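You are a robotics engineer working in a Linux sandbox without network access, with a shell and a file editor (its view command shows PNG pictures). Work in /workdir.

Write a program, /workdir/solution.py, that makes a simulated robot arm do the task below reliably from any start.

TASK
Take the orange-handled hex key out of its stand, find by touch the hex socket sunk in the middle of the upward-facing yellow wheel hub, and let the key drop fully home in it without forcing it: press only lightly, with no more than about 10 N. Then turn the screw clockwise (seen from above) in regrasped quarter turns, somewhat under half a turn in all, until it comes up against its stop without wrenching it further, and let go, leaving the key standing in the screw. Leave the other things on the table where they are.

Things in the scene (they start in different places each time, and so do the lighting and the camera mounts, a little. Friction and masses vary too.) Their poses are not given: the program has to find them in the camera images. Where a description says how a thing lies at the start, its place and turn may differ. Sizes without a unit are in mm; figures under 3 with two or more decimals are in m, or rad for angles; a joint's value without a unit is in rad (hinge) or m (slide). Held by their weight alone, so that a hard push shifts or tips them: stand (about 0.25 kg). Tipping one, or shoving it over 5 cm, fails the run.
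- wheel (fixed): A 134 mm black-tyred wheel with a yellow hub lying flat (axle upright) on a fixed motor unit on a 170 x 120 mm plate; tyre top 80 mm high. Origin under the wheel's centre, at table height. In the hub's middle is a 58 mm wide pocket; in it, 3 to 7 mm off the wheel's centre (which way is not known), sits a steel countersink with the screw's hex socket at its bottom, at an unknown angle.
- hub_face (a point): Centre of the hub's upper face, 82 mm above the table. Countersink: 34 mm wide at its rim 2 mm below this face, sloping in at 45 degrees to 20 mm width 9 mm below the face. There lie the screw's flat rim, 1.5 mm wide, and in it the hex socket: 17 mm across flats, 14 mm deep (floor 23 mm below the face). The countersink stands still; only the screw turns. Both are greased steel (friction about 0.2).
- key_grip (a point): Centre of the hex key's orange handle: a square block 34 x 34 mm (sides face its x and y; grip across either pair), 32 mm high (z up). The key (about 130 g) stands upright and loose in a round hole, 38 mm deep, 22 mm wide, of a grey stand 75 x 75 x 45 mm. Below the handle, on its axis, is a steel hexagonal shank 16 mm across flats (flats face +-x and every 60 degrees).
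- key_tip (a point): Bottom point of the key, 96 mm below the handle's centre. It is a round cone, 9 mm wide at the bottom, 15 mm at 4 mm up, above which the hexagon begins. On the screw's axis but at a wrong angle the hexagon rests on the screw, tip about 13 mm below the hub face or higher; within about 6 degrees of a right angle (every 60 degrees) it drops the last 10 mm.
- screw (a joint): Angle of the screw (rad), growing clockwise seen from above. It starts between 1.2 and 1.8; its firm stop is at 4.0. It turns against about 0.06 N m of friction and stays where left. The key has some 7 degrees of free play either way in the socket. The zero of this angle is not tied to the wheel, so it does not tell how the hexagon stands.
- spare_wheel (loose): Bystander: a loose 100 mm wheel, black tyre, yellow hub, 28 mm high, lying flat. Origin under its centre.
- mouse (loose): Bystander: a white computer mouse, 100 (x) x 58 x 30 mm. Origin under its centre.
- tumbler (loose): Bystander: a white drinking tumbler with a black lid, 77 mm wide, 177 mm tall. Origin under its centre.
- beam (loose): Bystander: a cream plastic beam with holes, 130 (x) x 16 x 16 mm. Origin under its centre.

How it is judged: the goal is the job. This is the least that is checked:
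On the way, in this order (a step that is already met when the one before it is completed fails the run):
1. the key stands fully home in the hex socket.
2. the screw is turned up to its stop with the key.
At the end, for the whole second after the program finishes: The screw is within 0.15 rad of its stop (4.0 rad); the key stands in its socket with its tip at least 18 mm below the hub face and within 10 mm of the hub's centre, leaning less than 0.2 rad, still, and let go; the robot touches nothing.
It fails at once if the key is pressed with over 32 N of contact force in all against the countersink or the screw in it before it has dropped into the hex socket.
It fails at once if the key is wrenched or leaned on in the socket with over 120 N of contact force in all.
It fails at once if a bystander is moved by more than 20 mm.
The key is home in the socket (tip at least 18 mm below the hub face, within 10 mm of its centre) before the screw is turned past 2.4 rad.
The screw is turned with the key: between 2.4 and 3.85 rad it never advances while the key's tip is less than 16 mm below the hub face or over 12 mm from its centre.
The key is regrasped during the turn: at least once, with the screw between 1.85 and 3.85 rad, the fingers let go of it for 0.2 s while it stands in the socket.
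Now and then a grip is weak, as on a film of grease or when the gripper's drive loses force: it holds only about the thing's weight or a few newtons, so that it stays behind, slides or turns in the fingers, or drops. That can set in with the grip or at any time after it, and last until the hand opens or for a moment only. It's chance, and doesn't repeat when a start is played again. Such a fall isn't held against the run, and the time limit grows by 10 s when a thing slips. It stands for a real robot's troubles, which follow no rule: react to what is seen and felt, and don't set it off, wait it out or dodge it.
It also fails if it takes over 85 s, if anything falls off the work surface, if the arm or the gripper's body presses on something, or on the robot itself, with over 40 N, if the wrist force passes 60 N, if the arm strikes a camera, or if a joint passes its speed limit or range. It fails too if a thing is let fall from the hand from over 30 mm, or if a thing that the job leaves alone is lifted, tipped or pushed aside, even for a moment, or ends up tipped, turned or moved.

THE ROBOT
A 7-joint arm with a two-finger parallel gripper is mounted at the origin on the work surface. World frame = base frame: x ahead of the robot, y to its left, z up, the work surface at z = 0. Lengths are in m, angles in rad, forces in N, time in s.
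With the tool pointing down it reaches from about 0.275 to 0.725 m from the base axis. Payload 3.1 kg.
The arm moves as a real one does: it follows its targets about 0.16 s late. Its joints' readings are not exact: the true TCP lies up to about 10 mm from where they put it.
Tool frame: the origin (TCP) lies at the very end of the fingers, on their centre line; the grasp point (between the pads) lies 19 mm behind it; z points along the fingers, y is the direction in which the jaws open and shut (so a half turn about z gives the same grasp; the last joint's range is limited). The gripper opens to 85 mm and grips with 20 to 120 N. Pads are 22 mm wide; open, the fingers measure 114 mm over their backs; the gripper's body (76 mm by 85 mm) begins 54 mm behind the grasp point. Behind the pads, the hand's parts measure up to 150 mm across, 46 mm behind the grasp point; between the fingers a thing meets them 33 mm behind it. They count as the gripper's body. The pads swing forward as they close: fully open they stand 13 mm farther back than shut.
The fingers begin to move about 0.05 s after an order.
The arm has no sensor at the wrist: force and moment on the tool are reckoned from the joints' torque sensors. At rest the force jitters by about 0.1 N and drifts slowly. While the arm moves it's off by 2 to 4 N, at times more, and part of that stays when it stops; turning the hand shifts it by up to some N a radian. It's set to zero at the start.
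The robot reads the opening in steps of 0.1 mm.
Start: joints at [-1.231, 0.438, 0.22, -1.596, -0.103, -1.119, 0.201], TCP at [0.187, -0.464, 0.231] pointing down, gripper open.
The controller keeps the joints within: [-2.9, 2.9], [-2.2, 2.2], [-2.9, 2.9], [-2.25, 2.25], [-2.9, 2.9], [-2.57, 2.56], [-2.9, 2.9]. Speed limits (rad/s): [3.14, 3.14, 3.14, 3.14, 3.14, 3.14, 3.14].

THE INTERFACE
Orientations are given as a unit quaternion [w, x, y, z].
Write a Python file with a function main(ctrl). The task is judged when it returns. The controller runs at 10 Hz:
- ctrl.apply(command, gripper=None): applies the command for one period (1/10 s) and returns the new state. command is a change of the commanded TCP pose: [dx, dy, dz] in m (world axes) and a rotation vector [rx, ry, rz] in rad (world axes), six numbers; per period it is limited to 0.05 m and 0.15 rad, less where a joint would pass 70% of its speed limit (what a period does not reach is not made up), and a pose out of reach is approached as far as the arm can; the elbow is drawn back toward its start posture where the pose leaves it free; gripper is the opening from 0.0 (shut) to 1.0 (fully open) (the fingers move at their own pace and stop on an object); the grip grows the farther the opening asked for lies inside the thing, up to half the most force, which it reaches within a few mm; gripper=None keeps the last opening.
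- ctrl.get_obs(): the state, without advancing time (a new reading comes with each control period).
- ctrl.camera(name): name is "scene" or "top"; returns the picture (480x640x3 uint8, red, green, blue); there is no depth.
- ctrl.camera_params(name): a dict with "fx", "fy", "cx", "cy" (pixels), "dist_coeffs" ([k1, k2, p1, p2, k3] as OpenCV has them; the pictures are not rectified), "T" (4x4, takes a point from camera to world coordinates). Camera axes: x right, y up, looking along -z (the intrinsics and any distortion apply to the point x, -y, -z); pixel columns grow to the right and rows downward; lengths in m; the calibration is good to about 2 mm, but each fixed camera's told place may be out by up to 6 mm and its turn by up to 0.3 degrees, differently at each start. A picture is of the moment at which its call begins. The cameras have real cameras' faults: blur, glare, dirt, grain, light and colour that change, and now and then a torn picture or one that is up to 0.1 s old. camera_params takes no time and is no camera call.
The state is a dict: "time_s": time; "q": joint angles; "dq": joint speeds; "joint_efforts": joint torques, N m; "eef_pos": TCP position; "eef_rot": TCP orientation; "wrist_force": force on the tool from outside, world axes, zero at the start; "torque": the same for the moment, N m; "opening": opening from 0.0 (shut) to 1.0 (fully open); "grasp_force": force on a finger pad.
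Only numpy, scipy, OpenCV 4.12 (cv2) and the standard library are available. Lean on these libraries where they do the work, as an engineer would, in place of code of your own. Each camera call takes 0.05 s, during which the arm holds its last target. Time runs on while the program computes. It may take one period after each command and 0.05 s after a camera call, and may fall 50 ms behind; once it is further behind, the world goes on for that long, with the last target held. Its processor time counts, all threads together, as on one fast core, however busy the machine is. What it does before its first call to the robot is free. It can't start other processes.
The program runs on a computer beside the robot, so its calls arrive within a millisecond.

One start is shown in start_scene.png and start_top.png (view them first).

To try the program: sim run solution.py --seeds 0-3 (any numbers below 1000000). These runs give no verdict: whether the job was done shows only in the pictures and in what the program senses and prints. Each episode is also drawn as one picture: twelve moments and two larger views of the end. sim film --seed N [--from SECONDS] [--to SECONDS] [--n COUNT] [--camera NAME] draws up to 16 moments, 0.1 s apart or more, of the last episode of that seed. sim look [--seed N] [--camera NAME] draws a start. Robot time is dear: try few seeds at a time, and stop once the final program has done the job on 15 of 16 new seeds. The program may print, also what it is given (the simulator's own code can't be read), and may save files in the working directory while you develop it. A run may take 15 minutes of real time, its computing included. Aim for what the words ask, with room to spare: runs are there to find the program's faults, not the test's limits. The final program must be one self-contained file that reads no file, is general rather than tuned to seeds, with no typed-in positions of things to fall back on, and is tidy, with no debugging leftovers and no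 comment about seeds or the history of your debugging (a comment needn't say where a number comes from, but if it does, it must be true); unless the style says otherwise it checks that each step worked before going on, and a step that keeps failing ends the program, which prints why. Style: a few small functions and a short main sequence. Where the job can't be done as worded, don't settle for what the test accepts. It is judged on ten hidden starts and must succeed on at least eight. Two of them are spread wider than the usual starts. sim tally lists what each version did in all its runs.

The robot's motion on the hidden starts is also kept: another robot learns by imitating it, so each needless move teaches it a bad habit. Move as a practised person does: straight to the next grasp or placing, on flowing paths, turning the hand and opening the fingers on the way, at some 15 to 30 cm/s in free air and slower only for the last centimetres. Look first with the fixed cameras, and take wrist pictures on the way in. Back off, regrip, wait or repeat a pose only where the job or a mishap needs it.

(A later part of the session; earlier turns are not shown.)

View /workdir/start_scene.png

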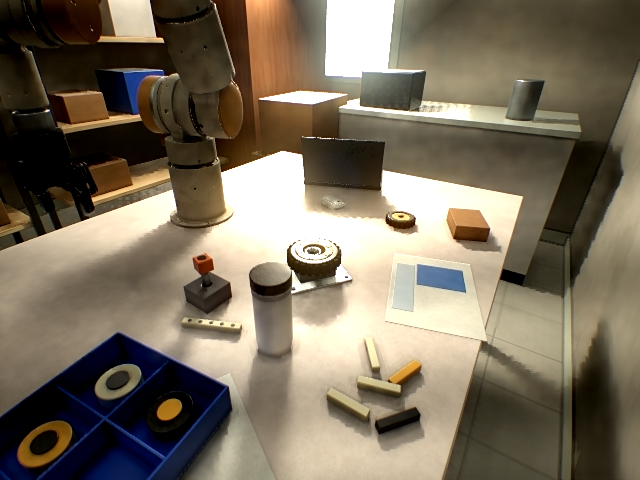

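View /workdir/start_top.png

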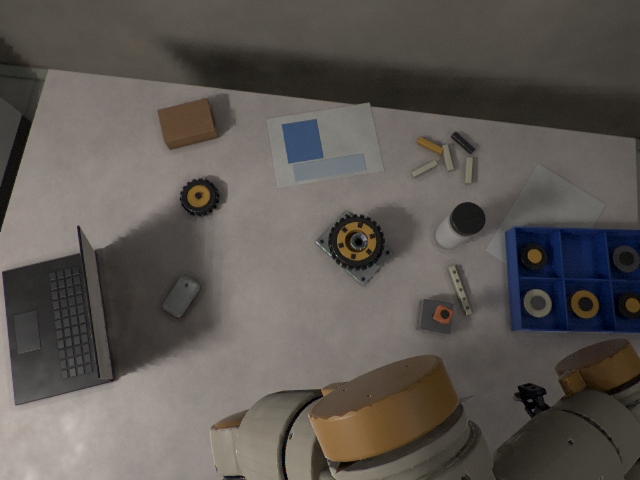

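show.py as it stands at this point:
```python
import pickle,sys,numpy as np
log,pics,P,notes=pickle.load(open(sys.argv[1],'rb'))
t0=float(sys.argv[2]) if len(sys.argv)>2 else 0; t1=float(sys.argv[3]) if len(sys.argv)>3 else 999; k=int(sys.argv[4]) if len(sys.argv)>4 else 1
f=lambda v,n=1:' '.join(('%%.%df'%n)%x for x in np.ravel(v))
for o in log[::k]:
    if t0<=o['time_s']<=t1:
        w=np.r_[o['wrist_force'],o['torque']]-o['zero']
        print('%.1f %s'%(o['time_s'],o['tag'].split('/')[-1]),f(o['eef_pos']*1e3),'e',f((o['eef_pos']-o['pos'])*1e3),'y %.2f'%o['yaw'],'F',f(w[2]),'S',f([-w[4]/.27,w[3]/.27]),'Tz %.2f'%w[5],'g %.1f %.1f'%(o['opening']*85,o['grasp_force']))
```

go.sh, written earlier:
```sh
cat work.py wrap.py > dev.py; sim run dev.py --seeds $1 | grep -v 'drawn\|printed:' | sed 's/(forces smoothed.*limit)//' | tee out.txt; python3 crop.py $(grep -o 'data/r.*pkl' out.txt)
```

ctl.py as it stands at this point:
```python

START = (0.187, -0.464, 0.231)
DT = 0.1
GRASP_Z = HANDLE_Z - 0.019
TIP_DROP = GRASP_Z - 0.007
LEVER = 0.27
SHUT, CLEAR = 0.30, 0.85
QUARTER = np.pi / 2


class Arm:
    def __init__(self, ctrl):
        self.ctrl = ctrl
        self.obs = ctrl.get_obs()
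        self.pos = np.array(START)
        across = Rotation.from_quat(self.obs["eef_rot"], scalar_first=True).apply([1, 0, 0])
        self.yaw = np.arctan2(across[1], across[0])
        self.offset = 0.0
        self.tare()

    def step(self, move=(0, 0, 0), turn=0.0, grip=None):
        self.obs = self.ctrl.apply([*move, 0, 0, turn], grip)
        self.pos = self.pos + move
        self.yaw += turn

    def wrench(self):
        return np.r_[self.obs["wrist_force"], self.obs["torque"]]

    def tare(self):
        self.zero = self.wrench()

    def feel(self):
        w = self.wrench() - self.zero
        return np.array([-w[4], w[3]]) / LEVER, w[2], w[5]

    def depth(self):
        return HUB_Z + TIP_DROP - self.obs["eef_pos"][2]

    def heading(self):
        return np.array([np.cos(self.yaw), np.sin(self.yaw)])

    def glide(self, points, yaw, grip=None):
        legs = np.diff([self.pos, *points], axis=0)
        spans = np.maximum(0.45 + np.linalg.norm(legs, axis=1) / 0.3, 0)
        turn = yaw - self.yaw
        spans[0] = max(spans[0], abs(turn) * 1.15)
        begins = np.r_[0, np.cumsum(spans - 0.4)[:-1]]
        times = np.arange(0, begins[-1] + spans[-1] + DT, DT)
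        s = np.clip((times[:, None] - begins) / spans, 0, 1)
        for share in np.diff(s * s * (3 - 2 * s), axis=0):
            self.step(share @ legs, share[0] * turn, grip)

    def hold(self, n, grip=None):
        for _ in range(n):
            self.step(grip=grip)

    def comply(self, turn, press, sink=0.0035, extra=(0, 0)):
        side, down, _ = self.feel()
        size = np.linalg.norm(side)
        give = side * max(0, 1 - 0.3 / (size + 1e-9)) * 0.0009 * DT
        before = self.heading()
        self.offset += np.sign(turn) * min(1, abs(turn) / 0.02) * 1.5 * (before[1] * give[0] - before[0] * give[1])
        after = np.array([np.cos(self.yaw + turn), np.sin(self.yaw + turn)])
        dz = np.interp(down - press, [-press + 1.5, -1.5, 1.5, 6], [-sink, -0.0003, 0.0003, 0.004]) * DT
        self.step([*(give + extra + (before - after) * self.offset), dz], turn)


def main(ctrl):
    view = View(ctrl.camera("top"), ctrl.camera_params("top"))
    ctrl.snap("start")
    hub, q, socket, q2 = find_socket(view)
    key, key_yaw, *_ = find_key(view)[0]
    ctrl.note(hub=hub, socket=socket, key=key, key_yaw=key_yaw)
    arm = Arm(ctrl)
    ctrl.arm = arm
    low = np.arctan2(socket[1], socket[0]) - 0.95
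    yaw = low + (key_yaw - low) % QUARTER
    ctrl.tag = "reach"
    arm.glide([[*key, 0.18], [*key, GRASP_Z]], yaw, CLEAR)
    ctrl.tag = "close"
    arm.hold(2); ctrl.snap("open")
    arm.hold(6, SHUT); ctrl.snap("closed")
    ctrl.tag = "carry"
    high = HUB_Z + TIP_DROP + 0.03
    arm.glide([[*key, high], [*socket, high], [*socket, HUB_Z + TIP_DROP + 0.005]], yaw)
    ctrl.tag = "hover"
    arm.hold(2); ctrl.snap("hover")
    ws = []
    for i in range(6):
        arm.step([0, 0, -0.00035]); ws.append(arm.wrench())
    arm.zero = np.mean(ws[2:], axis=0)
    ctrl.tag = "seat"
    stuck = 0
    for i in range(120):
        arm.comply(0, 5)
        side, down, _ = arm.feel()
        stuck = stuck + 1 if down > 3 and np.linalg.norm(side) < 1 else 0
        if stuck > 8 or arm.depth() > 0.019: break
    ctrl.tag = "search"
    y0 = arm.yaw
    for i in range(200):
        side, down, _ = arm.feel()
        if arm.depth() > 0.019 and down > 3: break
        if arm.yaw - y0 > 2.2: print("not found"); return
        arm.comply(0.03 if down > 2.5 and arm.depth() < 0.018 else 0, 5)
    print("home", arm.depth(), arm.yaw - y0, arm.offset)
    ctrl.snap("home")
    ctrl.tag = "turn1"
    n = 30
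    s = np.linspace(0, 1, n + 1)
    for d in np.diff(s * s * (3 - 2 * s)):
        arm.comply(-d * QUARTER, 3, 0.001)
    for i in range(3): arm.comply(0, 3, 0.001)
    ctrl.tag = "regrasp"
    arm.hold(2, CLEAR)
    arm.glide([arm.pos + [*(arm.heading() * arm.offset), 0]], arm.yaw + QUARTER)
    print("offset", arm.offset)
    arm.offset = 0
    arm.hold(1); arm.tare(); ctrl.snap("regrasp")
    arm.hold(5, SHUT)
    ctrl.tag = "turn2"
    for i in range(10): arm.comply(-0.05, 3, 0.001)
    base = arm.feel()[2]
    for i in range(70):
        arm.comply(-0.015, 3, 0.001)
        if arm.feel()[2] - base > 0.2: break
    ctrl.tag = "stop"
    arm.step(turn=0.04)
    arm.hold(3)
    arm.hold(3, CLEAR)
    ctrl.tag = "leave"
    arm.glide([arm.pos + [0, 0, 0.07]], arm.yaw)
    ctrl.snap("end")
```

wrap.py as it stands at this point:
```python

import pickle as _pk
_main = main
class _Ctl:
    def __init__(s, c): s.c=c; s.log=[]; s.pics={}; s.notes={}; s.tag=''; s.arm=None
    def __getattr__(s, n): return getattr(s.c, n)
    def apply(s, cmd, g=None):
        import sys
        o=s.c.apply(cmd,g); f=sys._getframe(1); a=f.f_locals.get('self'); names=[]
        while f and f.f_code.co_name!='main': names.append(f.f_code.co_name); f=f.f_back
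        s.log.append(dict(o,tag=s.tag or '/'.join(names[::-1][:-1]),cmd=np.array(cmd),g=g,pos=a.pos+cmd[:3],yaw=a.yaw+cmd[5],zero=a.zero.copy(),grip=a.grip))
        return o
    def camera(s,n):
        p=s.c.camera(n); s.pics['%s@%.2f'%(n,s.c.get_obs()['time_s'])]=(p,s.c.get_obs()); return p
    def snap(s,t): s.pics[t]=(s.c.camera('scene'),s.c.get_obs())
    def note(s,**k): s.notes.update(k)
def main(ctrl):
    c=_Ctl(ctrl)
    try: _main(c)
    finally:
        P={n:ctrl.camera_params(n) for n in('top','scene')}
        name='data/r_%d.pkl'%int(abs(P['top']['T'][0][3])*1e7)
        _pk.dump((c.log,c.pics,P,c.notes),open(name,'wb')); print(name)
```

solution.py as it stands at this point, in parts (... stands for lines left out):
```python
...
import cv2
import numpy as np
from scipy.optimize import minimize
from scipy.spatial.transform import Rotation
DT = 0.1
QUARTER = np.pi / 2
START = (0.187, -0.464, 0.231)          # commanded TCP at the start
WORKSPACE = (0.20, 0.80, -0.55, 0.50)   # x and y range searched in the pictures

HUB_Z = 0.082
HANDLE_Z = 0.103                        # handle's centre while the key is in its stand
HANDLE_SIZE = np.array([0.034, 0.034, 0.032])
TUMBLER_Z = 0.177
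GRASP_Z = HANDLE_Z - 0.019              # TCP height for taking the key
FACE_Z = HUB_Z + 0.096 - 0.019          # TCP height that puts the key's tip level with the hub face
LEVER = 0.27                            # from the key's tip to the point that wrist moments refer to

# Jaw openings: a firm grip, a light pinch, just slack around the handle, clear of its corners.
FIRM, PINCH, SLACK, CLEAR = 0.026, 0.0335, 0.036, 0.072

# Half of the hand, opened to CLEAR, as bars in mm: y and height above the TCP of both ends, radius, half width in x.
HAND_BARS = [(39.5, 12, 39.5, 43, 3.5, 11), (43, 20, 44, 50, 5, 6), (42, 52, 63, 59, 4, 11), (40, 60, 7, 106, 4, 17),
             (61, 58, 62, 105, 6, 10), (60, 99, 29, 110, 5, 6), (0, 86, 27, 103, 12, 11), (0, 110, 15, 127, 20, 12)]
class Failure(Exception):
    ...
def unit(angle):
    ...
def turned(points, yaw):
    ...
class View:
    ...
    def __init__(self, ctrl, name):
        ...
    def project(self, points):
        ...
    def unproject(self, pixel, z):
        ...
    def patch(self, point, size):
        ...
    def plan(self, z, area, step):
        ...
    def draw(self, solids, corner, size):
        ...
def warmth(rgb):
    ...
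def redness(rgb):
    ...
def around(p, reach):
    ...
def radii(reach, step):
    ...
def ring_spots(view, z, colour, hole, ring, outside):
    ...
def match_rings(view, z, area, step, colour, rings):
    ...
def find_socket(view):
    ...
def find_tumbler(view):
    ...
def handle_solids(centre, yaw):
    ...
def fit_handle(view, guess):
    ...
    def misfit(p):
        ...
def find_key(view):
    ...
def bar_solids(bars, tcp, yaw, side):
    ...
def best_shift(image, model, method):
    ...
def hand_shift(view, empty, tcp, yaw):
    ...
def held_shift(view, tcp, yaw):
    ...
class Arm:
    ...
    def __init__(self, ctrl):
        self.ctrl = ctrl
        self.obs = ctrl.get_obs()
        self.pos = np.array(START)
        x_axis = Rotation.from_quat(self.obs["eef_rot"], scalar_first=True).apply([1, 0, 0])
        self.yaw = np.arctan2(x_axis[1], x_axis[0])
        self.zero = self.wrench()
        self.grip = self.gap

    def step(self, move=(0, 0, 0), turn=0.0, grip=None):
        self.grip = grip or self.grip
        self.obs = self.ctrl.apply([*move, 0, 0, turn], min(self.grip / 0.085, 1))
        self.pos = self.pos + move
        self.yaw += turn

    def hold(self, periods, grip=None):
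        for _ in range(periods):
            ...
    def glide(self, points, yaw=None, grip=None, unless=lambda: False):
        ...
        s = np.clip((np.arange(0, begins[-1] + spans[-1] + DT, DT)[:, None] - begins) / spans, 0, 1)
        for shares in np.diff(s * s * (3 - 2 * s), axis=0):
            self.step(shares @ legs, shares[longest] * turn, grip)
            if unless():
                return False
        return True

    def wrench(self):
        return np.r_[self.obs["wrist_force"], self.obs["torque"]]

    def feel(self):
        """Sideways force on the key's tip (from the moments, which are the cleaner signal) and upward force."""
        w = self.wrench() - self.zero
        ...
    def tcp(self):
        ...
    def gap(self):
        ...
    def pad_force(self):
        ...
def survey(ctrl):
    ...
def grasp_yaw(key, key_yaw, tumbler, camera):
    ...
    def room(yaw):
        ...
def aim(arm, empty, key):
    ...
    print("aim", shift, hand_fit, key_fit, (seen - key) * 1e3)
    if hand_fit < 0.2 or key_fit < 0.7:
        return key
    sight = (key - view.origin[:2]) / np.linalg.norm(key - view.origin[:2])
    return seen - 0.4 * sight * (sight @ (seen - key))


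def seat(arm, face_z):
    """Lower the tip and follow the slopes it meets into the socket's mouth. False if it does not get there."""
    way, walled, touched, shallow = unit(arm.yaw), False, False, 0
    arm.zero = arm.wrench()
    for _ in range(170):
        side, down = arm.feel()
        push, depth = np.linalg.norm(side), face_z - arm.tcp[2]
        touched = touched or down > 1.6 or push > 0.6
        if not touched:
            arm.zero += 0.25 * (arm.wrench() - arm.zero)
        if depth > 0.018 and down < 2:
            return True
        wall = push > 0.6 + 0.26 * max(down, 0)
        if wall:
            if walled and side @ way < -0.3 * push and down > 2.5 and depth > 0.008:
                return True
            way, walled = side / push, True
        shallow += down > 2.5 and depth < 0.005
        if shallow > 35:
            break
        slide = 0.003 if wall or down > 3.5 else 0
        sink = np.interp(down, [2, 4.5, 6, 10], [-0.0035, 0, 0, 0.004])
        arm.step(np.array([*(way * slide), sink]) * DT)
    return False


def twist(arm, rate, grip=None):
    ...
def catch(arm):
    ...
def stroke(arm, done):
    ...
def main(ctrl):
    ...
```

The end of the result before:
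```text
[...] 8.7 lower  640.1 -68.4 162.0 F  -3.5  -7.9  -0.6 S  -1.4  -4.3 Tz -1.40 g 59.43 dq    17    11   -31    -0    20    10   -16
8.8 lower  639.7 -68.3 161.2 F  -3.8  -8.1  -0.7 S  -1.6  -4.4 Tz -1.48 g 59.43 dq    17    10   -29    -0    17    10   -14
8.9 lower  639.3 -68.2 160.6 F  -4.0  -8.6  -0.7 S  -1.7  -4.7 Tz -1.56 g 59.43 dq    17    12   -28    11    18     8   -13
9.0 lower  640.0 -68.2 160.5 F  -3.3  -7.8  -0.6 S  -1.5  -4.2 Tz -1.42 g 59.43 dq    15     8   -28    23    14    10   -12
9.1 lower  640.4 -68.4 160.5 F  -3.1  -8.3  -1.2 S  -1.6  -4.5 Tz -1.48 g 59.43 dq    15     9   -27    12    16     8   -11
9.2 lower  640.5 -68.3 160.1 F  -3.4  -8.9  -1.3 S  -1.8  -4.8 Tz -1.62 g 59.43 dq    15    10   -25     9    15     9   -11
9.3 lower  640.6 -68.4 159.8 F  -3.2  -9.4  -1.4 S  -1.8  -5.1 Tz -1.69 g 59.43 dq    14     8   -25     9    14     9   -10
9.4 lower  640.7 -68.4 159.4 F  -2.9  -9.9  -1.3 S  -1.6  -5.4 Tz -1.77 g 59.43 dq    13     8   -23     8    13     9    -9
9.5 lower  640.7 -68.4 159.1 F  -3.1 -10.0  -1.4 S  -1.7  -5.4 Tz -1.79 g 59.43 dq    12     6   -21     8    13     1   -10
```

```bash
cd /workdir; cat > nz.py <<'E'
import pickle,glob,numpy as np
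np.set_printoptions(precision=3,suppress=True,linewidth=170)
for f in sorted(glob.glob('data/r_*.pkl')):
    log,*_=pickle.load(open(f,'rb'))
    W=np.array([np.r_[o['wrist_force'],o['torque']] for o in log]);t=np.array([o['time_s'] for o in log]);z=np.array([o['eef_pos'][2] for o in log]);g=np.array([o['grasp_force'] for o in log])
    i0=np.argmax(g>30);i1=i0+np.argmax((z[i0:]>.185));i2=i1+np.argmax(z[i1:]<.1635)
    D=np.vstack([np.diff(W[:i0-6],axis=0),np.diff(W[i1-4:i2],axis=0)])
    print(f,len(D),'sd',D.std(0),'sv',np.linalg.svd(D/[1,1,1,.2,.2,.2])[1]/np.sqrt(len(D)))
    A=np.linalg.lstsq(D[:,:3],D[:,3:],rcond=None)[0].T
    print(A.ravel(),'res',(D[:,3:]-D[:,:3]@A.T).std(0))
E
python3 nz.py
```

```text
data/r_2433296.pkl 72 sd [0.756 0.697 0.625 0.088 0.079 0.044] sv [0.919 0.775 0.607 0.155 0.107 0.089]
[-0.001  0.11   0.042 -0.097 -0.001 -0.022 -0.045  0.013  0.004] res [0.029 0.022 0.027]
data/r_2465333.pkl 56 sd [0.857 0.798 0.759 0.046 0.054 0.066] sv [0.929 0.874 0.714 0.236 0.193 0.095]
[-0.001  0.035  0.015 -0.035  0.002 -0.053  0.01   0.058  0.004] res [0.038 0.024 0.049]
data/r_2475893.pkl 49 sd [0.712 0.862 0.879 0.135 0.096 0.045] sv [1.132 0.904 0.806 0.161 0.126 0.109]
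[ 0.02   0.145 -0.026 -0.133  0.006  0.019  0.036 -0.028 -0.015] res [0.036 0.027 0.029]
data/r_2564866.pkl 65 sd [0.744 0.738 0.848 0.222 0.269 0.112] sv [1.643 1.273 0.747 0.472 0.252 0.216]
[ 0.009  0.282  0.011 -0.278  0.017  0.146 -0.035 -0.064  0.008] res [0.084 0.091 0.096]
data/r_2579627.pkl 47 sd [0.982 0.907 0.905 0.063 0.048 0.056] sv [1.142 0.861 0.801 0.286 0.21  0.187]
[ 0.005 -0.017 -0.035  0.012 -0.007 -0.013  0.037 -0.019 -0.003] res [0.052 0.046 0.043]
data/r_2709924.pkl 48 sd [0.715 0.982 0.838 0.073 0.068 0.031] sv [1.105 0.829 0.72  0.111 0.087 0.073]
[ 0.     0.068 -0.013 -0.076  0.003 -0.035 -0.     0.025 -0.001] res [0.021 0.018 0.019]
data/r_2836532.pkl 66 sd [0.693 0.829 0.661 0.116 0.142 0.14 ] sv [1.105 0.95  0.649 0.534 0.316 0.196]
[ 0.008  0.125 -0.032 -0.154 -0.03  -0.021  0.064  0.086  0.02 ] res [0.048 0.088 0.114]
```

```bash
cd /workdir; python3 show.py data/r_2433296.pkl 11.6 20.7; cat > nz2.py <<'E'
import pickle,glob,numpy as np
np.set_printoptions(precision=2,suppress=True,linewidth=170)
L=.27
H=np.zeros((6,4));H[:3,:3]=np.eye(3);H[3,1]=L;H[4,0]=-L;H[5,3]=1
raw=np.zeros((4,6));raw[0,4]=-1/L;raw[1,3]=1/L;raw[2,2]=1;raw[3,5]=1
for f in sorted(glob.glob('data/r_*.pkl')):
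    log,*_=pickle.load(open(f,'rb'))
    W=np.array([np.r_[o['wrist_force'],o['torque']] for o in log]);z=np.array([o['eef_pos'][2] for o in log]);g=np.array([o['grasp_force'] for o in log])
    i0=np.argmax(g>30);i1=i0+np.argmax((z[i0:]>.185));i2=i1+np.argmax(z[i1:]<.1645)
    for lag in (1,5):
        D=np.vstack([W[lag:i0-6]-W[:i0-6-lag],W[i1-4+lag:i2]-W[i1-4:i2-lag]])
        C=np.linalg.inv(D.T@D/len(D)+np.diag([.1]*3+[.01]*3)**2);G=np.linalg.solve(H.T@C@H,H.T@C)
        ok=[i for i in range(i2+7,len(log)) if np.ptp(g[i-7:i+1])<.03 and g[i]>30]
        E=np.array([W[i]-W[i-7] for i in ok])
        op=[i for i in range(i2+7,len(log)) if g[i-7:i+1].max()==0]
        E2=np.array([W[i]-W[i-7] for i in op]).reshape(-1,6)
        rms=lambda A:np.sqrt((A**2).mean(0)) if len(A) else ''
        print(f[5:],lag,len(E),'raw',rms(E@raw.T),'gls',rms(E@G.T),'| swing raw',rms(E2@raw.T),'gls',rms(E2@G.T))
E
python3 nz2.py
```

```text
11.7 lower 560.4 172.8 153.3 e 0.1 0.4 -0.4 y 1.02 F -0.2 S 0.5 -0.7 Tz -0.08 g 35.2 60.0
11.8  560.6 172.9 153.6 e 0.4 0.5 -0.1 y 1.02 F 0.7 S 0.5 -0.7 Tz -0.07 g 39.5 0.0
11.9 glide 560.9 173.0 153.9 e 0.5 0.6 1.3 y 1.02 F 0.1 S 0.2 -0.6 Tz -0.02 g 40.0 0.1
12.0 glide 560.8 172.8 153.6 e 0.1 0.4 3.9 y 1.02 F 0.4 S 0.4 -0.7 Tz -0.05 g 40.0 0.0
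12.1 glide 561.3 173.0 151.6 e 0.2 0.6 5.1 y 1.02 F 1.0 S 0.2 -0.7 Tz 0.01 g 40.0 0.0
12.2 glide 561.9 173.4 148.9 e 0.6 1.0 5.0 y 1.02 F 1.0 S 0.2 -0.7 Tz -0.03 g 40.0 0.0
12.3 glide 562.6 173.6 146.3 e 1.1 1.3 3.3 y 1.02 F 0.6 S 0.4 -0.5 Tz -0.04 g 40.0 0.0
12.4 twist 562.6 173.5 144.2 e 1.1 1.1 1.2 y 0.97 F 0.4 S -0.8 0.2 Tz 0.08 g 40.0 0.0
12.5 twist 562.1 172.2 143.6 e 0.6 -0.2 0.6 y 0.93 F 0.3 S -0.4 0.5 Tz 0.06 g 40.0 0.0
12.6 twist 559.9 171.6 142.3 e -1.6 -0.8 -0.7 y 0.88 F 0.7 S -0.1 0.9 Tz -0.02 g 40.0 0.0
12.7 twist 559.6 171.6 142.0 e -1.9 -0.8 -1.0 y 0.84 F 0.6 S -0.1 1.1 Tz -0.00 g 40.0 0.2
12.8 twist 559.9 171.8 142.1 e -1.6 -0.6 -0.9 y 0.79 F -0.3 S 0.1 0.6 Tz 0.03 g 40.0 0.4
12.9 twist 560.1 171.9 142.1 e -1.4 -0.5 -0.9 y 0.75 F 0.4 S 0.1 0.9 Tz 0.15 g 40.0 1.1
13.0 twist 560.2 172.0 142.1 e -1.3 -0.3 -0.9 y 0.70 F 0.3 S 0.4 0.8 Tz 0.11 g 40.0 1.1
13.1 twist 560.3 172.2 142.1 e -1.2 -0.2 -0.9 y 0.66 F 0.6 S 0.4 0.6 Tz 0.08 g 40.0 1.2
13.3 twist 560.5 172.3 142.2 e -1.0 -0.1 -0.8 y 0.60 F 1.3 S 0.7 0.9 Tz 0.04 g 39.7 1.8
13.4 twist 560.6 172.4 142.2 e -0.9 0.0 -0.8 y 0.52 F 0.7 S 0.2 1.0 Tz 0.10 g 39.4 2.8
13.5 twist 560.8 172.6 142.2 e -0.7 0.2 -0.8 y 0.44 F 1.6 S 0.8 1.5 Tz 0.03 g 39.2 3.8
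13.6 twist 561.0 172.8 142.2 e -0.5 0.3 -0.8 y 0.36 F 0.3 S 0.4 1.1 Tz 0.06 g 38.9 5.0
13.7 twist 561.4 173.0 142.2 e -0.2 0.5 -0.8 y 0.28 F 0.5 S 0.2 1.2 Tz 0.09 g 38.6 6.8
13.8 twist 561.6 173.3 142.1 e 0.1 0.8 -0.9 y 0.20 F 2.0 S 1.0 1.8 Tz 0.04 g 38.6 6.3
13.9 twist 561.9 173.4 142.1 e 0.2 0.8 -0.9 y 0.12 F 0.4 S 0.5 1.6 Tz 0.06 g 38.6 5.8
14.0 twist 562.2 173.7 142.1 e 0.6 0.9 -0.9 y 0.04 F -0.2 S 1.0 1.8 Tz 0.04 g 38.6 5.5
14.1 twist 562.2 173.7 142.0 e 0.5 0.8 -1.0 y -0.04 F 0.2 S 1.3 1.2 Tz -0.02 g 38.6 4.1
14.2 twist 562.3 173.8 142.1 e 0.5 0.9 -0.9 y -0.12 F 1.3 S 0.9 1.3 Tz -0.00 g 38.3 6.1
14.3 twist 562.5 174.0 142.1 e 0.6 1.0 -0.9 y -0.20 F 1.6 S 1.6 1.6 Tz -0.02 g 38.3 5.7
14.4 twist 562.5 174.0 142.0 e 0.5 0.9 -1.0 y -0.28 F 0.2 S 1.4 1.0 Tz -0.06 g 38.3 4.2
14.5 twist 562.7 174.2 142.1 e 0.6 1.0 -0.9 y -0.36 F 0.6 S 1.5 1.8 Tz -0.01 g 38.1 6.8
14.6 twist 562.8 174.3 142.1 e 0.6 0.9 -0.9 y -0.44 F -0.6 S 1.5 1.5 Tz -0.04 g 38.1 6.8
14.7 twist 563.0 174.5 142.1 e 0.6 0.9 -0.9 y -0.52 F 0.2 S 2.4 1.3 Tz -0.12 g 38.0 6.2
14.8 twist 563.1 174.6 142.1 e 0.5 0.9 -0.9 y -0.60 F 1.4 S 1.9 1.2 Tz -0.13 g 38.0 5.8
14.9 twist 563.3 174.7 142.1 e 0.5 0.9 -0.9 y -0.68 F 1.6 S 2.4 0.9 Tz -0.19 g 38.0 5.2
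15.0 twist 563.5 174.8 142.1 e 0.4 0.9 -0.9 y -0.76 F 1.2 S 2.1 1.3 Tz -0.13 g 38.0 5.1
15.1 twist 563.7 174.9 142.1 e 0.4 0.9 -0.9 y -0.84 F 2.4 S 2.6 1.3 Tz -0.13 g 38.0 4.7
15.2 hold 563.3 174.8 141.8 e 0.0 0.8 -1.2 y -0.84 F 0.1 S 1.1 0.2 Tz -0.26 g 43.9 0.0
15.3 hold 563.3 174.6 141.7 e 0.0 0.6 -1.3 y -0.84 F -0.0 S 1.3 0.3 Tz -0.27 g 58.5 0.0
15.4 glide 562.6 176.7 141.2 e -0.7 2.7 -1.8 y -0.82 F 0.3 S 1.1 -0.0 Tz -0.32 g 71.4 0.0
15.5 glide 563.0 178.4 140.3 e -0.3 4.4 -2.7 y -0.78 F 0.2 S 1.3 0.6 Tz -0.23 g 72.0 0.0
15.6 glide 562.7 176.5 140.8 e -0.6 2.5 -2.2 y -0.72 F 0.9 S 1.2 0.6 Tz -0.22 g 72.0 0.0
15.7 glide 562.7 175.1 141.9 e -0.5 1.1 -1.1 y -0.64 F -0.0 S 1.0 0.5 Tz -0.22 g 72.0 0.0
15.8 glide 562.2 174.8 142.1 e -1.1 0.8 -0.9 y -0.54 F 0.1 S 1.3 1.1 Tz -0.14 g 72.0 0.0
15.9 glide 561.5 174.4 142.0 e -1.7 0.4 -1.0 y -0.43 F 0.2 S 1.2 1.2 Tz -0.13 g 72.0 0.0
16.0 glide 561.4 174.2 142.0 e -1.9 0.2 -1.0 y -0.31 F 0.3 S 1.4 0.7 Tz -0.20 g 72.0 0.0
16.1 glide 561.4 174.1 142.1 e -1.8 0.1 -0.9 y -0.18 F -0.2 S 0.5 1.1 Tz -0.10 g 72.0 0.0
16.2 glide 561.5 174.0 142.1 e -1.8 0.0 -0.9 y -0.04 F -0.9 S 0.8 1.1 Tz -0.10 g 72.0 0.0
16.3 glide 561.5 173.9 142.2 e -1.8 -0.1 -0.8 y 0.09 F -0.1 S 0.4 1.0 Tz -0.10 g 72.0 0.0
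16.4 glide 561.5 173.8 142.2 e -1.7 -0.2 -0.8 y 0.23 F 0.4 S 0.9 0.8 Tz -0.15 g 72.0 0.0
16.5 glide 561.6 173.7 142.2 e -1.7 -0.3 -0.8 y 0.36 F -0.3 S 0.1 1.1 Tz -0.00 g 72.0 0.0
16.6 glide 561.6 173.6 142.3 e -1.6 -0.4 -0.7 y 0.48 F 0.1 S -0.2 0.7 Tz -0.01 g 72.0 0.0
16.7 glide 561.7 173.5 142.3 e -1.6 -0.5 -0.7 y 0.59 F -1.0 S -0.1 0.6 Tz -0.02 g 72.0 0.0
16.8 glide 561.7 173.4 142.4 e -1.6 -0.6 -0.6 y 0.69 F 0.0 S 0.2 0.3 Tz -0.07 g 72.0 0.0
16.9 glide 561.8 173.3 142.4 e -1.5 -0.7 -0.6 y 0.77 F 0.3 S -0.1 0.9 Tz 0.01 g 72.0 0.0
17.0 glide 561.9 173.3 142.4 e -1.4 -0.7 -0.6 y 0.83 F -0.0 S -0.1 0.2 Tz -0.01 g 72.0 0.0
17.1 glide 561.9 173.3 142.4 e -1.3 -0.7 -0.6 y 0.87 F -0.1 S -0.1 0.4 Tz 0.01 g 72.0 0.0
17.2 glide 562.0 173.2 142.4 e -1.3 -0.8 -0.6 y 0.89 F 0.2 S -0.4 0.6 Tz 0.03 g 72.0 0.0
17.3 hold 562.3 173.5 142.6 e -1.0 -0.5 -0.4 y 0.89 F 0.2 S -0.6 0.3 Tz 0.08 g 66.2 0.0
17.4 hold 562.8 173.7 142.6 e -0.5 -0.3 -0.4 y 0.89 F 0.1 S -0.4 0.3 Tz 0.04 g 51.8 0.0
17.5 twist 563.0 171.1 142.6 e -0.3 -2.9 -0.4 y 0.84 F 0.0 S 0.1 0.1 Tz 0.00 g 40.2 0.0
17.6 twist 562.9 170.8 143.5 e -0.4 -3.2 0.5 y 0.80 F -0.0 S 0.4 0.3 Tz -0.06 g 40.0 0.0
17.7 twist 564.3 172.6 145.7 e 1.0 -1.4 2.7 y 0.75 F -1.0 S -0.1 -0.2 Tz 0.04 g 40.0 0.3
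17.8 twist 564.5 173.1 146.6 e 1.2 -0.9 3.6 y 0.71 F -2.0 S 0.3 0.2 Tz 0.05 g 40.0 1.4
17.9 twist 564.4 173.1 146.5 e 1.1 -0.9 3.5 y 0.66 F -0.7 S 0.0 0.3 Tz 0.10 g 40.0 1.4
18.0 twist 564.4 173.2 146.5 e 1.1 -0.8 3.5 y 0.62 F 0.1 S 0.2 0.2 Tz 0.09 g 40.0 1.3
18.2 twist 564.5 173.4 146.4 e 1.2 -0.6 3.4 y 0.56 F 0.7 S 0.2 -0.5 Tz 0.06 g 39.7 2.4
18.3 twist 564.6 173.4 146.3 e 1.3 -0.6 3.3 y 0.48 F 2.0 S 0.5 -0.3 Tz 0.01 g 39.5 4.2
18.4 twist 564.7 173.4 146.4 e 1.4 -0.6 3.4 y 0.41 F 2.5 S 0.3 -0.1 Tz 0.06 g 39.2 6.6
18.5 twist 564.8 173.6 146.4 e 1.5 -0.4 3.4 y 0.36 F 1.8 S 0.3 0.3 Tz 0.06 g 39.2 6.7
18.6 twist 564.8 173.7 146.3 e 1.6 -0.3 3.3 y 0.32 F 2.5 S 0.1 -0.6 Tz 0.01 g 39.2 6.7
18.7 twist 564.9 173.8 146.3 e 1.6 -0.2 3.3 y 0.30 F 3.1 S 0.1 -0.2 Tz 0.03 g 39.2 6.7
18.8 twist 564.9 173.9 146.3 e 1.7 -0.1 3.3 y 0.27 F 2.3 S 0.6 -0.3 Tz -0.03 g 39.2 6.7
18.9 twist 565.2 173.9 146.1 e 1.9 -0.1 3.1 y 0.25 F 8.1 S 0.0 -1.0 Tz 0.01 g 39.2 6.5
19.0 twist 565.3 173.6 145.9 e 2.0 -0.4 2.9 y 0.22 F 8.3 S -0.3 -1.7 Tz -0.02 g 39.2 5.1
19.1 twist 565.3 173.7 145.9 e 2.1 -0.2 2.9 y 0.20 F 8.3 S -0.1 -1.8 Tz -0.05 g 39.2 5.2
19.2 twist 565.3 173.7 145.9 e 2.1 -0.1 2.9 y 0.17 F 7.9 S -0.0 -1.6 Tz -0.05 g 39.2 5.1
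19.3 twist 565.3 173.7 145.9 e 2.1 -0.0 2.9 y 0.15 F 8.1 S 0.2 -1.0 Tz -0.04 g 39.2 4.9
19.4 twist 565.4 173.6 146.0 e 2.1 -0.1 3.0 y 0.12 F 9.2 S -0.2 -1.0 Tz -0.02 g 39.0 7.5
19.5 twist 565.4 173.6 146.0 e 2.1 -0.1 3.0 y 0.10 F 8.7 S -0.2 -1.3 Tz -0.05 g 39.0 7.6
19.6 twist 565.4 173.6 145.9 e 2.2 -0.1 2.9 y 0.07 F 9.2 S -0.5 -1.1 Tz 0.02 g 39.0 7.6
19.7 twist 565.4 173.6 145.9 e 2.2 -0.1 2.9 y 0.05 F 10.0 S -0.6 -1.0 Tz 0.02 g 39.0 7.6
19.8 twist 565.5 173.6 146.0 e 2.3 -0.1 3.0 y 0.02 F 9.2 S -0.4 -1.3 Tz -0.05 g 39.0 7.6
19.9 twist 565.5 173.7 145.9 e 2.3 0.0 2.9 y -0.00 F 9.8 S -0.5 -1.1 Tz -0.02 g 39.0 7.6
20.0 twist 565.6 173.7 145.9 e 2.3 0.0 2.9 y -0.03 F 10.6 S -0.5 -1.1 Tz 0.00 g 39.0 8.0
20.1 twist 565.6 173.7 145.9 e 2.4 0.0 2.9 y -0.05 F 10.7 S 0.1 -0.9 Tz 0.01 g 39.0 8.9
20.2 twist 565.7 173.7 146.0 e 2.4 0.0 3.0 y -0.08 F 10.8 S 0.2 -1.1 Tz 0.06 g 39.0 9.7
20.3 twist 565.7 173.7 146.0 e 2.4 0.1 3.0 y -0.10 F 9.5 S -0.0 -1.2 Tz 0.11 g 39.0 10.2
20.4 twist 565.7 173.7 145.9 e 2.5 0.1 2.9 y -0.13 F 10.2 S -0.3 -1.5 Tz 0.17 g 39.0 10.9
20.5 hold 565.2 174.3 145.2 e 2.0 0.6 2.2 y -0.13 F 1.2 S 1.2 0.5 Tz -0.18 g 44.8 0.0
20.6 hold 564.9 174.6 144.6 e 1.6 0.9 1.6 y -0.13 F 0.9 S 1.1 0.7 Tz -0.14 g 59.4 0.0
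20.7 glide 564.6 174.4 144.3 e 1.3 0.7 -2.5 y -0.13 F 0.6 S 1.1 0.6 Tz -0.16 g 71.6 0.0
r_2433296.pkl 1 22 raw [0.36 0.41 0.58 0.05] gls [0.16 0.29 0.58 0.02] | swing raw [0.73 0.53 0.71 0.11] gls [0.34 0.23 0.65 0.07]
r_2433296.pkl 5 22 raw [0.36 0.41 0.58 0.05] gls [0.12 0.29 0.62 0.02] | swing raw [0.73 0.53 0.71 0.11] gls [0.27 0.22 0.69 0.05]
r_2465333.pkl 1 23 raw [0.12 0.11 0.38 0.05] gls [0.11 0.09 0.4  0.05] | swing raw [0.25 0.31 0.86 0.23] gls [0.36 0.14 1.14 0.07]
r_2465333.pkl 5 23 raw [0.12 0.11 0.38 0.05] gls [0.1  0.09 0.39 0.04] | swing raw [0.25 0.31 0.86 0.23] gls [0.26 0.17 0.82 0.05]
r_2475893.pkl 1 77 raw [0.5  0.6  0.63 0.05] gls [0.25 0.33 0.79 0.05] | swing raw  gls 
r_2475893.pkl 5 77 raw [0.5  0.6  0.63 0.05] gls [0.17 0.36 0.63 0.03] | swing raw  gls 
r_2564866.pkl 1 140 raw [1.35 0.85 1.   0.12] gls [0.73 0.64 0.28 0.13] | swing raw  gls 
r_2564866.pkl 5 140 raw [1.35 0.85 1.   0.12] gls [0.82 0.62 0.28 0.13] | swing raw  gls 
r_2579627.pkl 1 34 raw [0.17 0.2  0.6  0.05] gls [0.13 0.15 0.61 0.03] | swing raw [0.11 0.28 0.89 0.06] gls [0.13 0.18 0.94 0.06]
r_2579627.pkl 5 34 raw [0.17 0.2  0.6  0.05] gls [0.11 0.18 0.62 0.02] | swing raw [0.11 0.28 0.89 0.06] gls [0.16 0.21 0.91 0.06]
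r_2709924.pkl 1 30 raw [0.15 0.18 0.62 0.03] gls [0.13 0.09 0.63 0.02] | swing raw [0.33 0.32 0.7  0.04] gls [0.12 0.22 0.64 0.04]
r_2709924.pkl 5 30 raw [0.15 0.18 0.62 0.03] gls [0.13 0.1  0.67 0.02] | swing raw [0.33 0.32 0.7  0.04] gls [0.17 0.21 0.71 0.04]
r_2836532.pkl 1 119 raw [0.52 0.45 0.79 0.14] gls [0.53 0.29 0.8  0.11] | swing raw  gls 
r_2836532.pkl 5 119 raw [0.52 0.45 0.79 0.14] gls [0.66 0.22 0.68 0.11] | swing raw  gls
```

```bash
cd /workdir; python3 - <<'E'
s=open('work.py').read()
def rep(a,b,new):
    global s
    i=s.index(a);j=s.index(b,i);s=s[:i]+new+s[j:]
s=s.replace("        self.zero = self.wrench()\n        self.grip = self.gap\n","        self.grip = self.gap\n        self.wrenches, self.pad_forces = [], []\n")
s=s.replace("        self.yaw += turn\n","        self.yaw += turn\n        self.wrenches.append([*self.obs[\"wrist_force\"], *self.obs[\"torque\"]])\n        self.pad_forces.append(self.pad_force)\n")
rep("    def wrench(self)","    @property",'''    def feel(self, periods):
        """Change over the last periods of the side force, upward force and torque on the key's tip.

        The wrist estimate drifts, but its six channels drift together: weighting them by the
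        covariance seen so far cancels much of that.
        """
        w = np.array(self.wrenches)
        weight = np.linalg.inv(np.cov((w[5:] - w[:-5]).T) + np.diag([0.1] * 3 + [0.015] * 3) ** 2)
        load = np.linalg.solve(TIP_LOAD.T @ weight @ TIP_LOAD, TIP_LOAD.T @ weight @ (w[-1] - w[-1 - periods]))
        return load[:2], load[2], load[3]

''')
s=s.replace('''LEVER = 0.27                            # from the key's tip to the point that wrist moments refer to
''','''
# Wrist force and moment caused by a unit force (x, y, z) and a unit torque (z) on the key's tip, 0.27 m below.
TIP_LOAD = np.array([[1, 0, 0, 0, -0.27, 0], [0, 1, 0, 0.27, 0, 0], [0, 0, 1, 0, 0, 0], [0, 0, 0, 0, 0, 1]]).T
''')
s=s.replace('''    arm.tare()
    push = 0.0
    for gap in (0.039, 0.035, FIRM, FIRM):
        arm.step(grip=gap)
        push += arm.feel()[0] @ unit(arm.yaw + QUARTER) / 4
''','''    push = 0.0
    for periods, gap in enumerate((0.039, 0.035, FIRM, FIRM), 1):
        arm.step(grip=gap)
        push += arm.feel(periods)[0] @ unit(arm.yaw + QUARTER) / 4
''')
s=s.replace("return face_z + (slip if slip > 0.005 else 0), lean","return face_z, max(slip - 0.003, 0), lean")
s=s.replace("face_z, lean = fetch","face_z, slip, lean = fetch").replace("seat(arm, face_z)\n        arm","seat(arm, face_z, slip)\n        arm")
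rep("def lower(","def main(",'''def tap(arm, floor):
    """Sink slowly until the tip touches or the TCP is at floor. Returns the periods since it was last free."""
    for n in range(1, 150):
        arm.step([0, 0, -0.0004])
        age = min(n, 7)
        up = arm.feel(age)[1]
        if arm.tcp[2] < floor or (up > 3.0 and np.ptp(arm.pad_forces[-age - 1:]) > 0.04) or up > 5:
            break
    arm.step([0, 0, np.clip(arm.tcp[2] - arm.pos[2], 0, 0.002)])
    return age + 1


def hop(arm, way, length, lift, age):
    """Shift the tip sideways, slightly raised. Returns the normal of the wall it runs into, if any."""
    start = arm.tcp[:2]
    arm.step([0, 0, lift])
    steps = int(np.ceil(length / 0.0012))
    for n in range(steps + 6):
        arm.step([*(way * length / steps * (n < steps)), 0])
        side, up, _ = arm.feel(age + n + 2)
        if -side @ way > 2.2 + 0.25 * max(up, 0) and np.ptp(arm.pad_forces[-3:]) > 0.02:
            return side / np.linalg.norm(side)
        if n >= steps and (arm.tcp[:2] - start) @ way > 0.6 * length:
            break
    return None


def feel_for_mouth(arm, face_z, slip):
    """Tap the tip down and hop it along the slopes it meets. True once it stands in the socket's mouth.

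    That is so if it is deeper than the screw's rim, or else hemmed in by two facing walls.
    """
    way, sloped = unit(arm.yaw), False
    for _ in range(6):
        age = tap(arm, face_z - 0.0145)
        side, up, _ = arm.feel(age)
        depth, push = face_z - arm.tcp[2], np.linalg.norm(side)
        print("tap t %.1f depth %.1f side %s up %.1f at %s" % (arm.obs["time_s"], depth * 1e3, np.round(side, 1), up, np.round(arm.tcp[:2] * 1e3, 1))) #D
        if arm.gap < 0.030:
            raise Failure("the key fell from the fingers")
        if depth > 0.012:
            return True
        depth += slip
        if push > 0.3 * max(up, 3):
            way, sloped = side / push, True
            wall = hop(arm, way, np.clip(0.8 * (0.014 - depth), 0.003, 0.008), 0.0005, age)
        elif depth > 0.005:
            wall = hop(arm, way, 0.0035, 0.002, age)
        else:
            return False
        print("wall", wall) #D
        if wall is not None and sloped and depth > 0.0075:
            return True
        if wall is not None:
            arm.glide([arm.pos + [*(0.003 * wall), 0]])
    return False


def seat(arm, face_z, slip):
    """Find the socket's mouth, first where the cameras put it and then on a ring around that place."""
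    centre, above = arm.pos[:2], face_z + slip + 0.003
    arm.glide([[*centre, above]])
    arm.hold(1)
    for angle in QUARTER + 2.5 * np.arange(6):
        if feel_for_mouth(arm, face_z, slip):
            return
        arm.glide([[*arm.pos[:2], above + 0.002], [*(centre + 0.012 * unit(angle)), above]])
    raise Failure("the socket cannot be found by touch")


def twist(arm, rate, grip=None):
    """Turn clockwise for one period, giving way sideways if the key binds between the pads."""
    jaws = unit(arm.yaw + QUARTER)
    push = arm.feel(8)[0] @ jaws if arm.pad_force > 4 else 0.0
    give = 0.003 * (push - np.clip(push, -1.5, 1.5)) * jaws
    arm.step([*(give * DT), 0], -rate * DT, grip)


def catch(arm):
    """Turn the key, standing loose between the pads, until it has dropped home and drags on the screw."""
    while arm.obs["q"][6] < 2.6:
        twist(arm, 0.45, SLACK)
        if min(arm.pad_forces[-3:]) > 0.6:
            return True
    return False


def stroke(arm, done):
    """Pinch the key and turn it by a quarter, slowly once the stop may be near.

    Returns the angle turned and whether the screw resisted. A grip that gives way ends the stroke early.
    """
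    start, rate, pinched = arm.yaw + 0.07, 0.45, 0
    while (swept := start - arm.yaw) < QUARTER and arm.obs["q"][6] < 2.75 and arm.gap < arm.grip + 0.002:
        pinched += bool(pinched or arm.pad_force > 4 or arm.grip <= PINCH)
        rate = min(rate + 0.15, np.clip(2.5 * (2.15 - done - swept), 0.28, 0.8))
        twist(arm, rate, None if pinched else arm.grip - 0.0003)
        age = min(pinched - 1, 8)
        if age > 0:
            squeeze, torque = arm.pad_force - arm.pad_forces[-1 - age], arm.feel(age)[2]
            if (squeeze > 2.5 and torque > 0.1) or (squeeze > 1 and torque > 0.25) or squeeze > 7:
                print("resist %.1f %.2f" % (squeeze, torque)) #D
                return swept, True
    return swept, False


def drive(arm):
    """Turn the screw up to its stop in quarter turns, letting go and swinging back between them."""
    done, resisted = 0.0, False
    for _ in range(5):
        start, yaw = arm.pos, arm.yaw
        caught = catch(arm)
        print("caught %s %.2f t %.1f" % (caught, yaw - arm.yaw, arm.obs["time_s"])) #D
        View(arm.ctrl, "scene") #D
        again, (swept, resisted) = resisted, stroke(arm, done) if caught else (0.0, False)
        print("stroke %.2f %s gap %.1f %.1fN moved %s" % (swept, resisted, arm.gap * 1e3, arm.pad_force, np.round((arm.pos - start) * 1e3, 1))) #D
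        done += swept
        skew = np.clip((arm.gap - 0.034) / 0.026, 0, 0.4)
        arm.hold(2, CLEAR)
        if resisted and (done > 2.0 or (again and swept < 0.4)):
            return
        jaws = unit(arm.yaw + QUARTER)
        centre = start[:2] + jaws * ((arm.pos - start)[:2] @ jaws)
        arm.glide([[*centre, start[2]]], arm.yaw + skew + QUARTER * (1 if caught else 2))
        View(arm.ctrl, "scene") #D
        arm.hold(2, SLACK)
    raise Failure("the screw did not come up against its stop")


''')
open('work.py','w').write(s)
E
sed -i "s/zero=a.zero.copy()/zero=np.zeros(6)/" wrap.py;  sh go.sh 4-6
```

View /workdir/pics/a.png

```text
seed 4: ran (26.17 s, 0.17 s of it while the program computed)
  peaks : {'wrist_N': 9.54, 'joint_speed': 0.38}
    aim [-3.5  -1.25] 0.76 0.93 [10.4  2.1] along y -2.5
    spot along y -0.3 yaw off sight -0.37
    grip 34.6 60 push 0.48
    held (array([-2.75, -2.5 ]), 0.8993072509765625) (array([-2.75, -3.  ]), 0.8730302453041077) slip -1.3 lean 5.7
    tap t 9.5 depth 7.1 side [-1.9 -1.2] up 4.2 at [658.6 -18.9]
    wall None
    tap t 11.9 depth 11.7 side [-0.7 -0. ] up 5.4 at [654.2 -21.9]
    wall None
    tap t 13.9 depth 12.2 side [-1.  1.] up 11.2 at [652.3 -23.7]
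    caught True 0.86 t 16.5
    stroke 1.65 False gap 38.3 5.6N moved [1.5 0.8 0. ]
    caught True 0.27 t 21.6
    resist 3.1 0.20
    stroke 0.86 True gap 39.1 6.2N moved [0.1 0.1 0. ]
    the screw is at its stop
    data/r_2475893.pkl
seed 5: ran (77.13 s, 0.12 s of it while the program computed)
  peaks : {'wrist_N': 10.67, 'joint_speed': 0.39}
    aim [-1.75  1.  ] 0.79 0.90 [6.3 1.3] along y -6.0
    spot along y -4.8 yaw off sight 0.60
    grip 34.1 59 push -0.52
    held (array([-3.  , -0.25]), 0.9404609203338623) (array([-2.75,  1.  ]), 0.9428717494010925) slip 3.8 lean -4.6
    tap t 11.6 depth 8.3 side [-0.9  2.9] up 4.1 at [569.4 152.3]
    wall None
    tap t 13.6 depth 11.6 side [-2.2  2.2] up 3.6 at [568.7 156.2]
    wall None
    tap t 15.5 depth 13.1 side [-1.9  1.2] up 12.5 at [567.1 158. ]
    caught False 3.73 t 24.4
    stroke 0.00 False gap 40.0 0.0N moved [0. 0. 0.]
    caught False 3.33 t 36.1
    stroke 0.00 False gap 40.0 0.0N moved [0. 0. 0.]
    caught False 3.37 t 47.9
    stroke 0.00 False gap 40.0 0.0N moved [0. 0. 0.]
    caught False 3.37 t 59.7
    stroke 0.00 False gap 40.0 0.0N moved [0. 0. 0.]
    caught False 3.37 t 71.5
    stroke 0.00 False gap 40.0 0.0N moved [0. 0. 0.]
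    giving up: the screw did not come up against its stop
    data/r_2564866.pkl
seed 6: ran (78.39 s, 0.19 s of it while the program computed)
  peaks : {'wrist_N': 4.25, 'joint_speed': 0.4}
    aim [-1.25  1.25] 0.68 0.74 [2.5 5.4] along y -5.0
    spot along y -5.2 yaw off sight 1.40
    grip 33.2 60 push 0.38
    held (array([-2.75,  0.25]), 0.7816568613052368) (array([-2.5,  0. ]), 0.9411094188690186) slip -0.6 lean 1.0
    tap t 12.5 depth 11.9 side [2.8 1.6] up 4.4 at [641.7 -68. ]
    wall None
    tap t 14.4 depth 12.7 side [-0.8  0.7] up 5.2 at [644.1 -67. ]
    caught False 4.77 t 25.7
    stroke 0.00 False gap 40.0 0.0N moved [0. 0. 0.]
    caught False 3.37 t 37.5
    stroke 0.00 False gap 40.0 0.0N moved [0. 0. 0.]
    caught False 3.37 t 49.3
    stroke 0.00 False gap 40.0 0.0N moved [0. 0. 0.]
    caught False 3.33 t 61.0
    stroke 0.00 False gap 40.0 0.0N moved [0. 0. 0.]
    caught False 3.37 t 72.8
    stroke 0.00 False gap 40.0 0.0N moved [0. 0. 0.]
    giving up: the screw did not come up against its stop
    data/r_2836532.pkl
3 run
```

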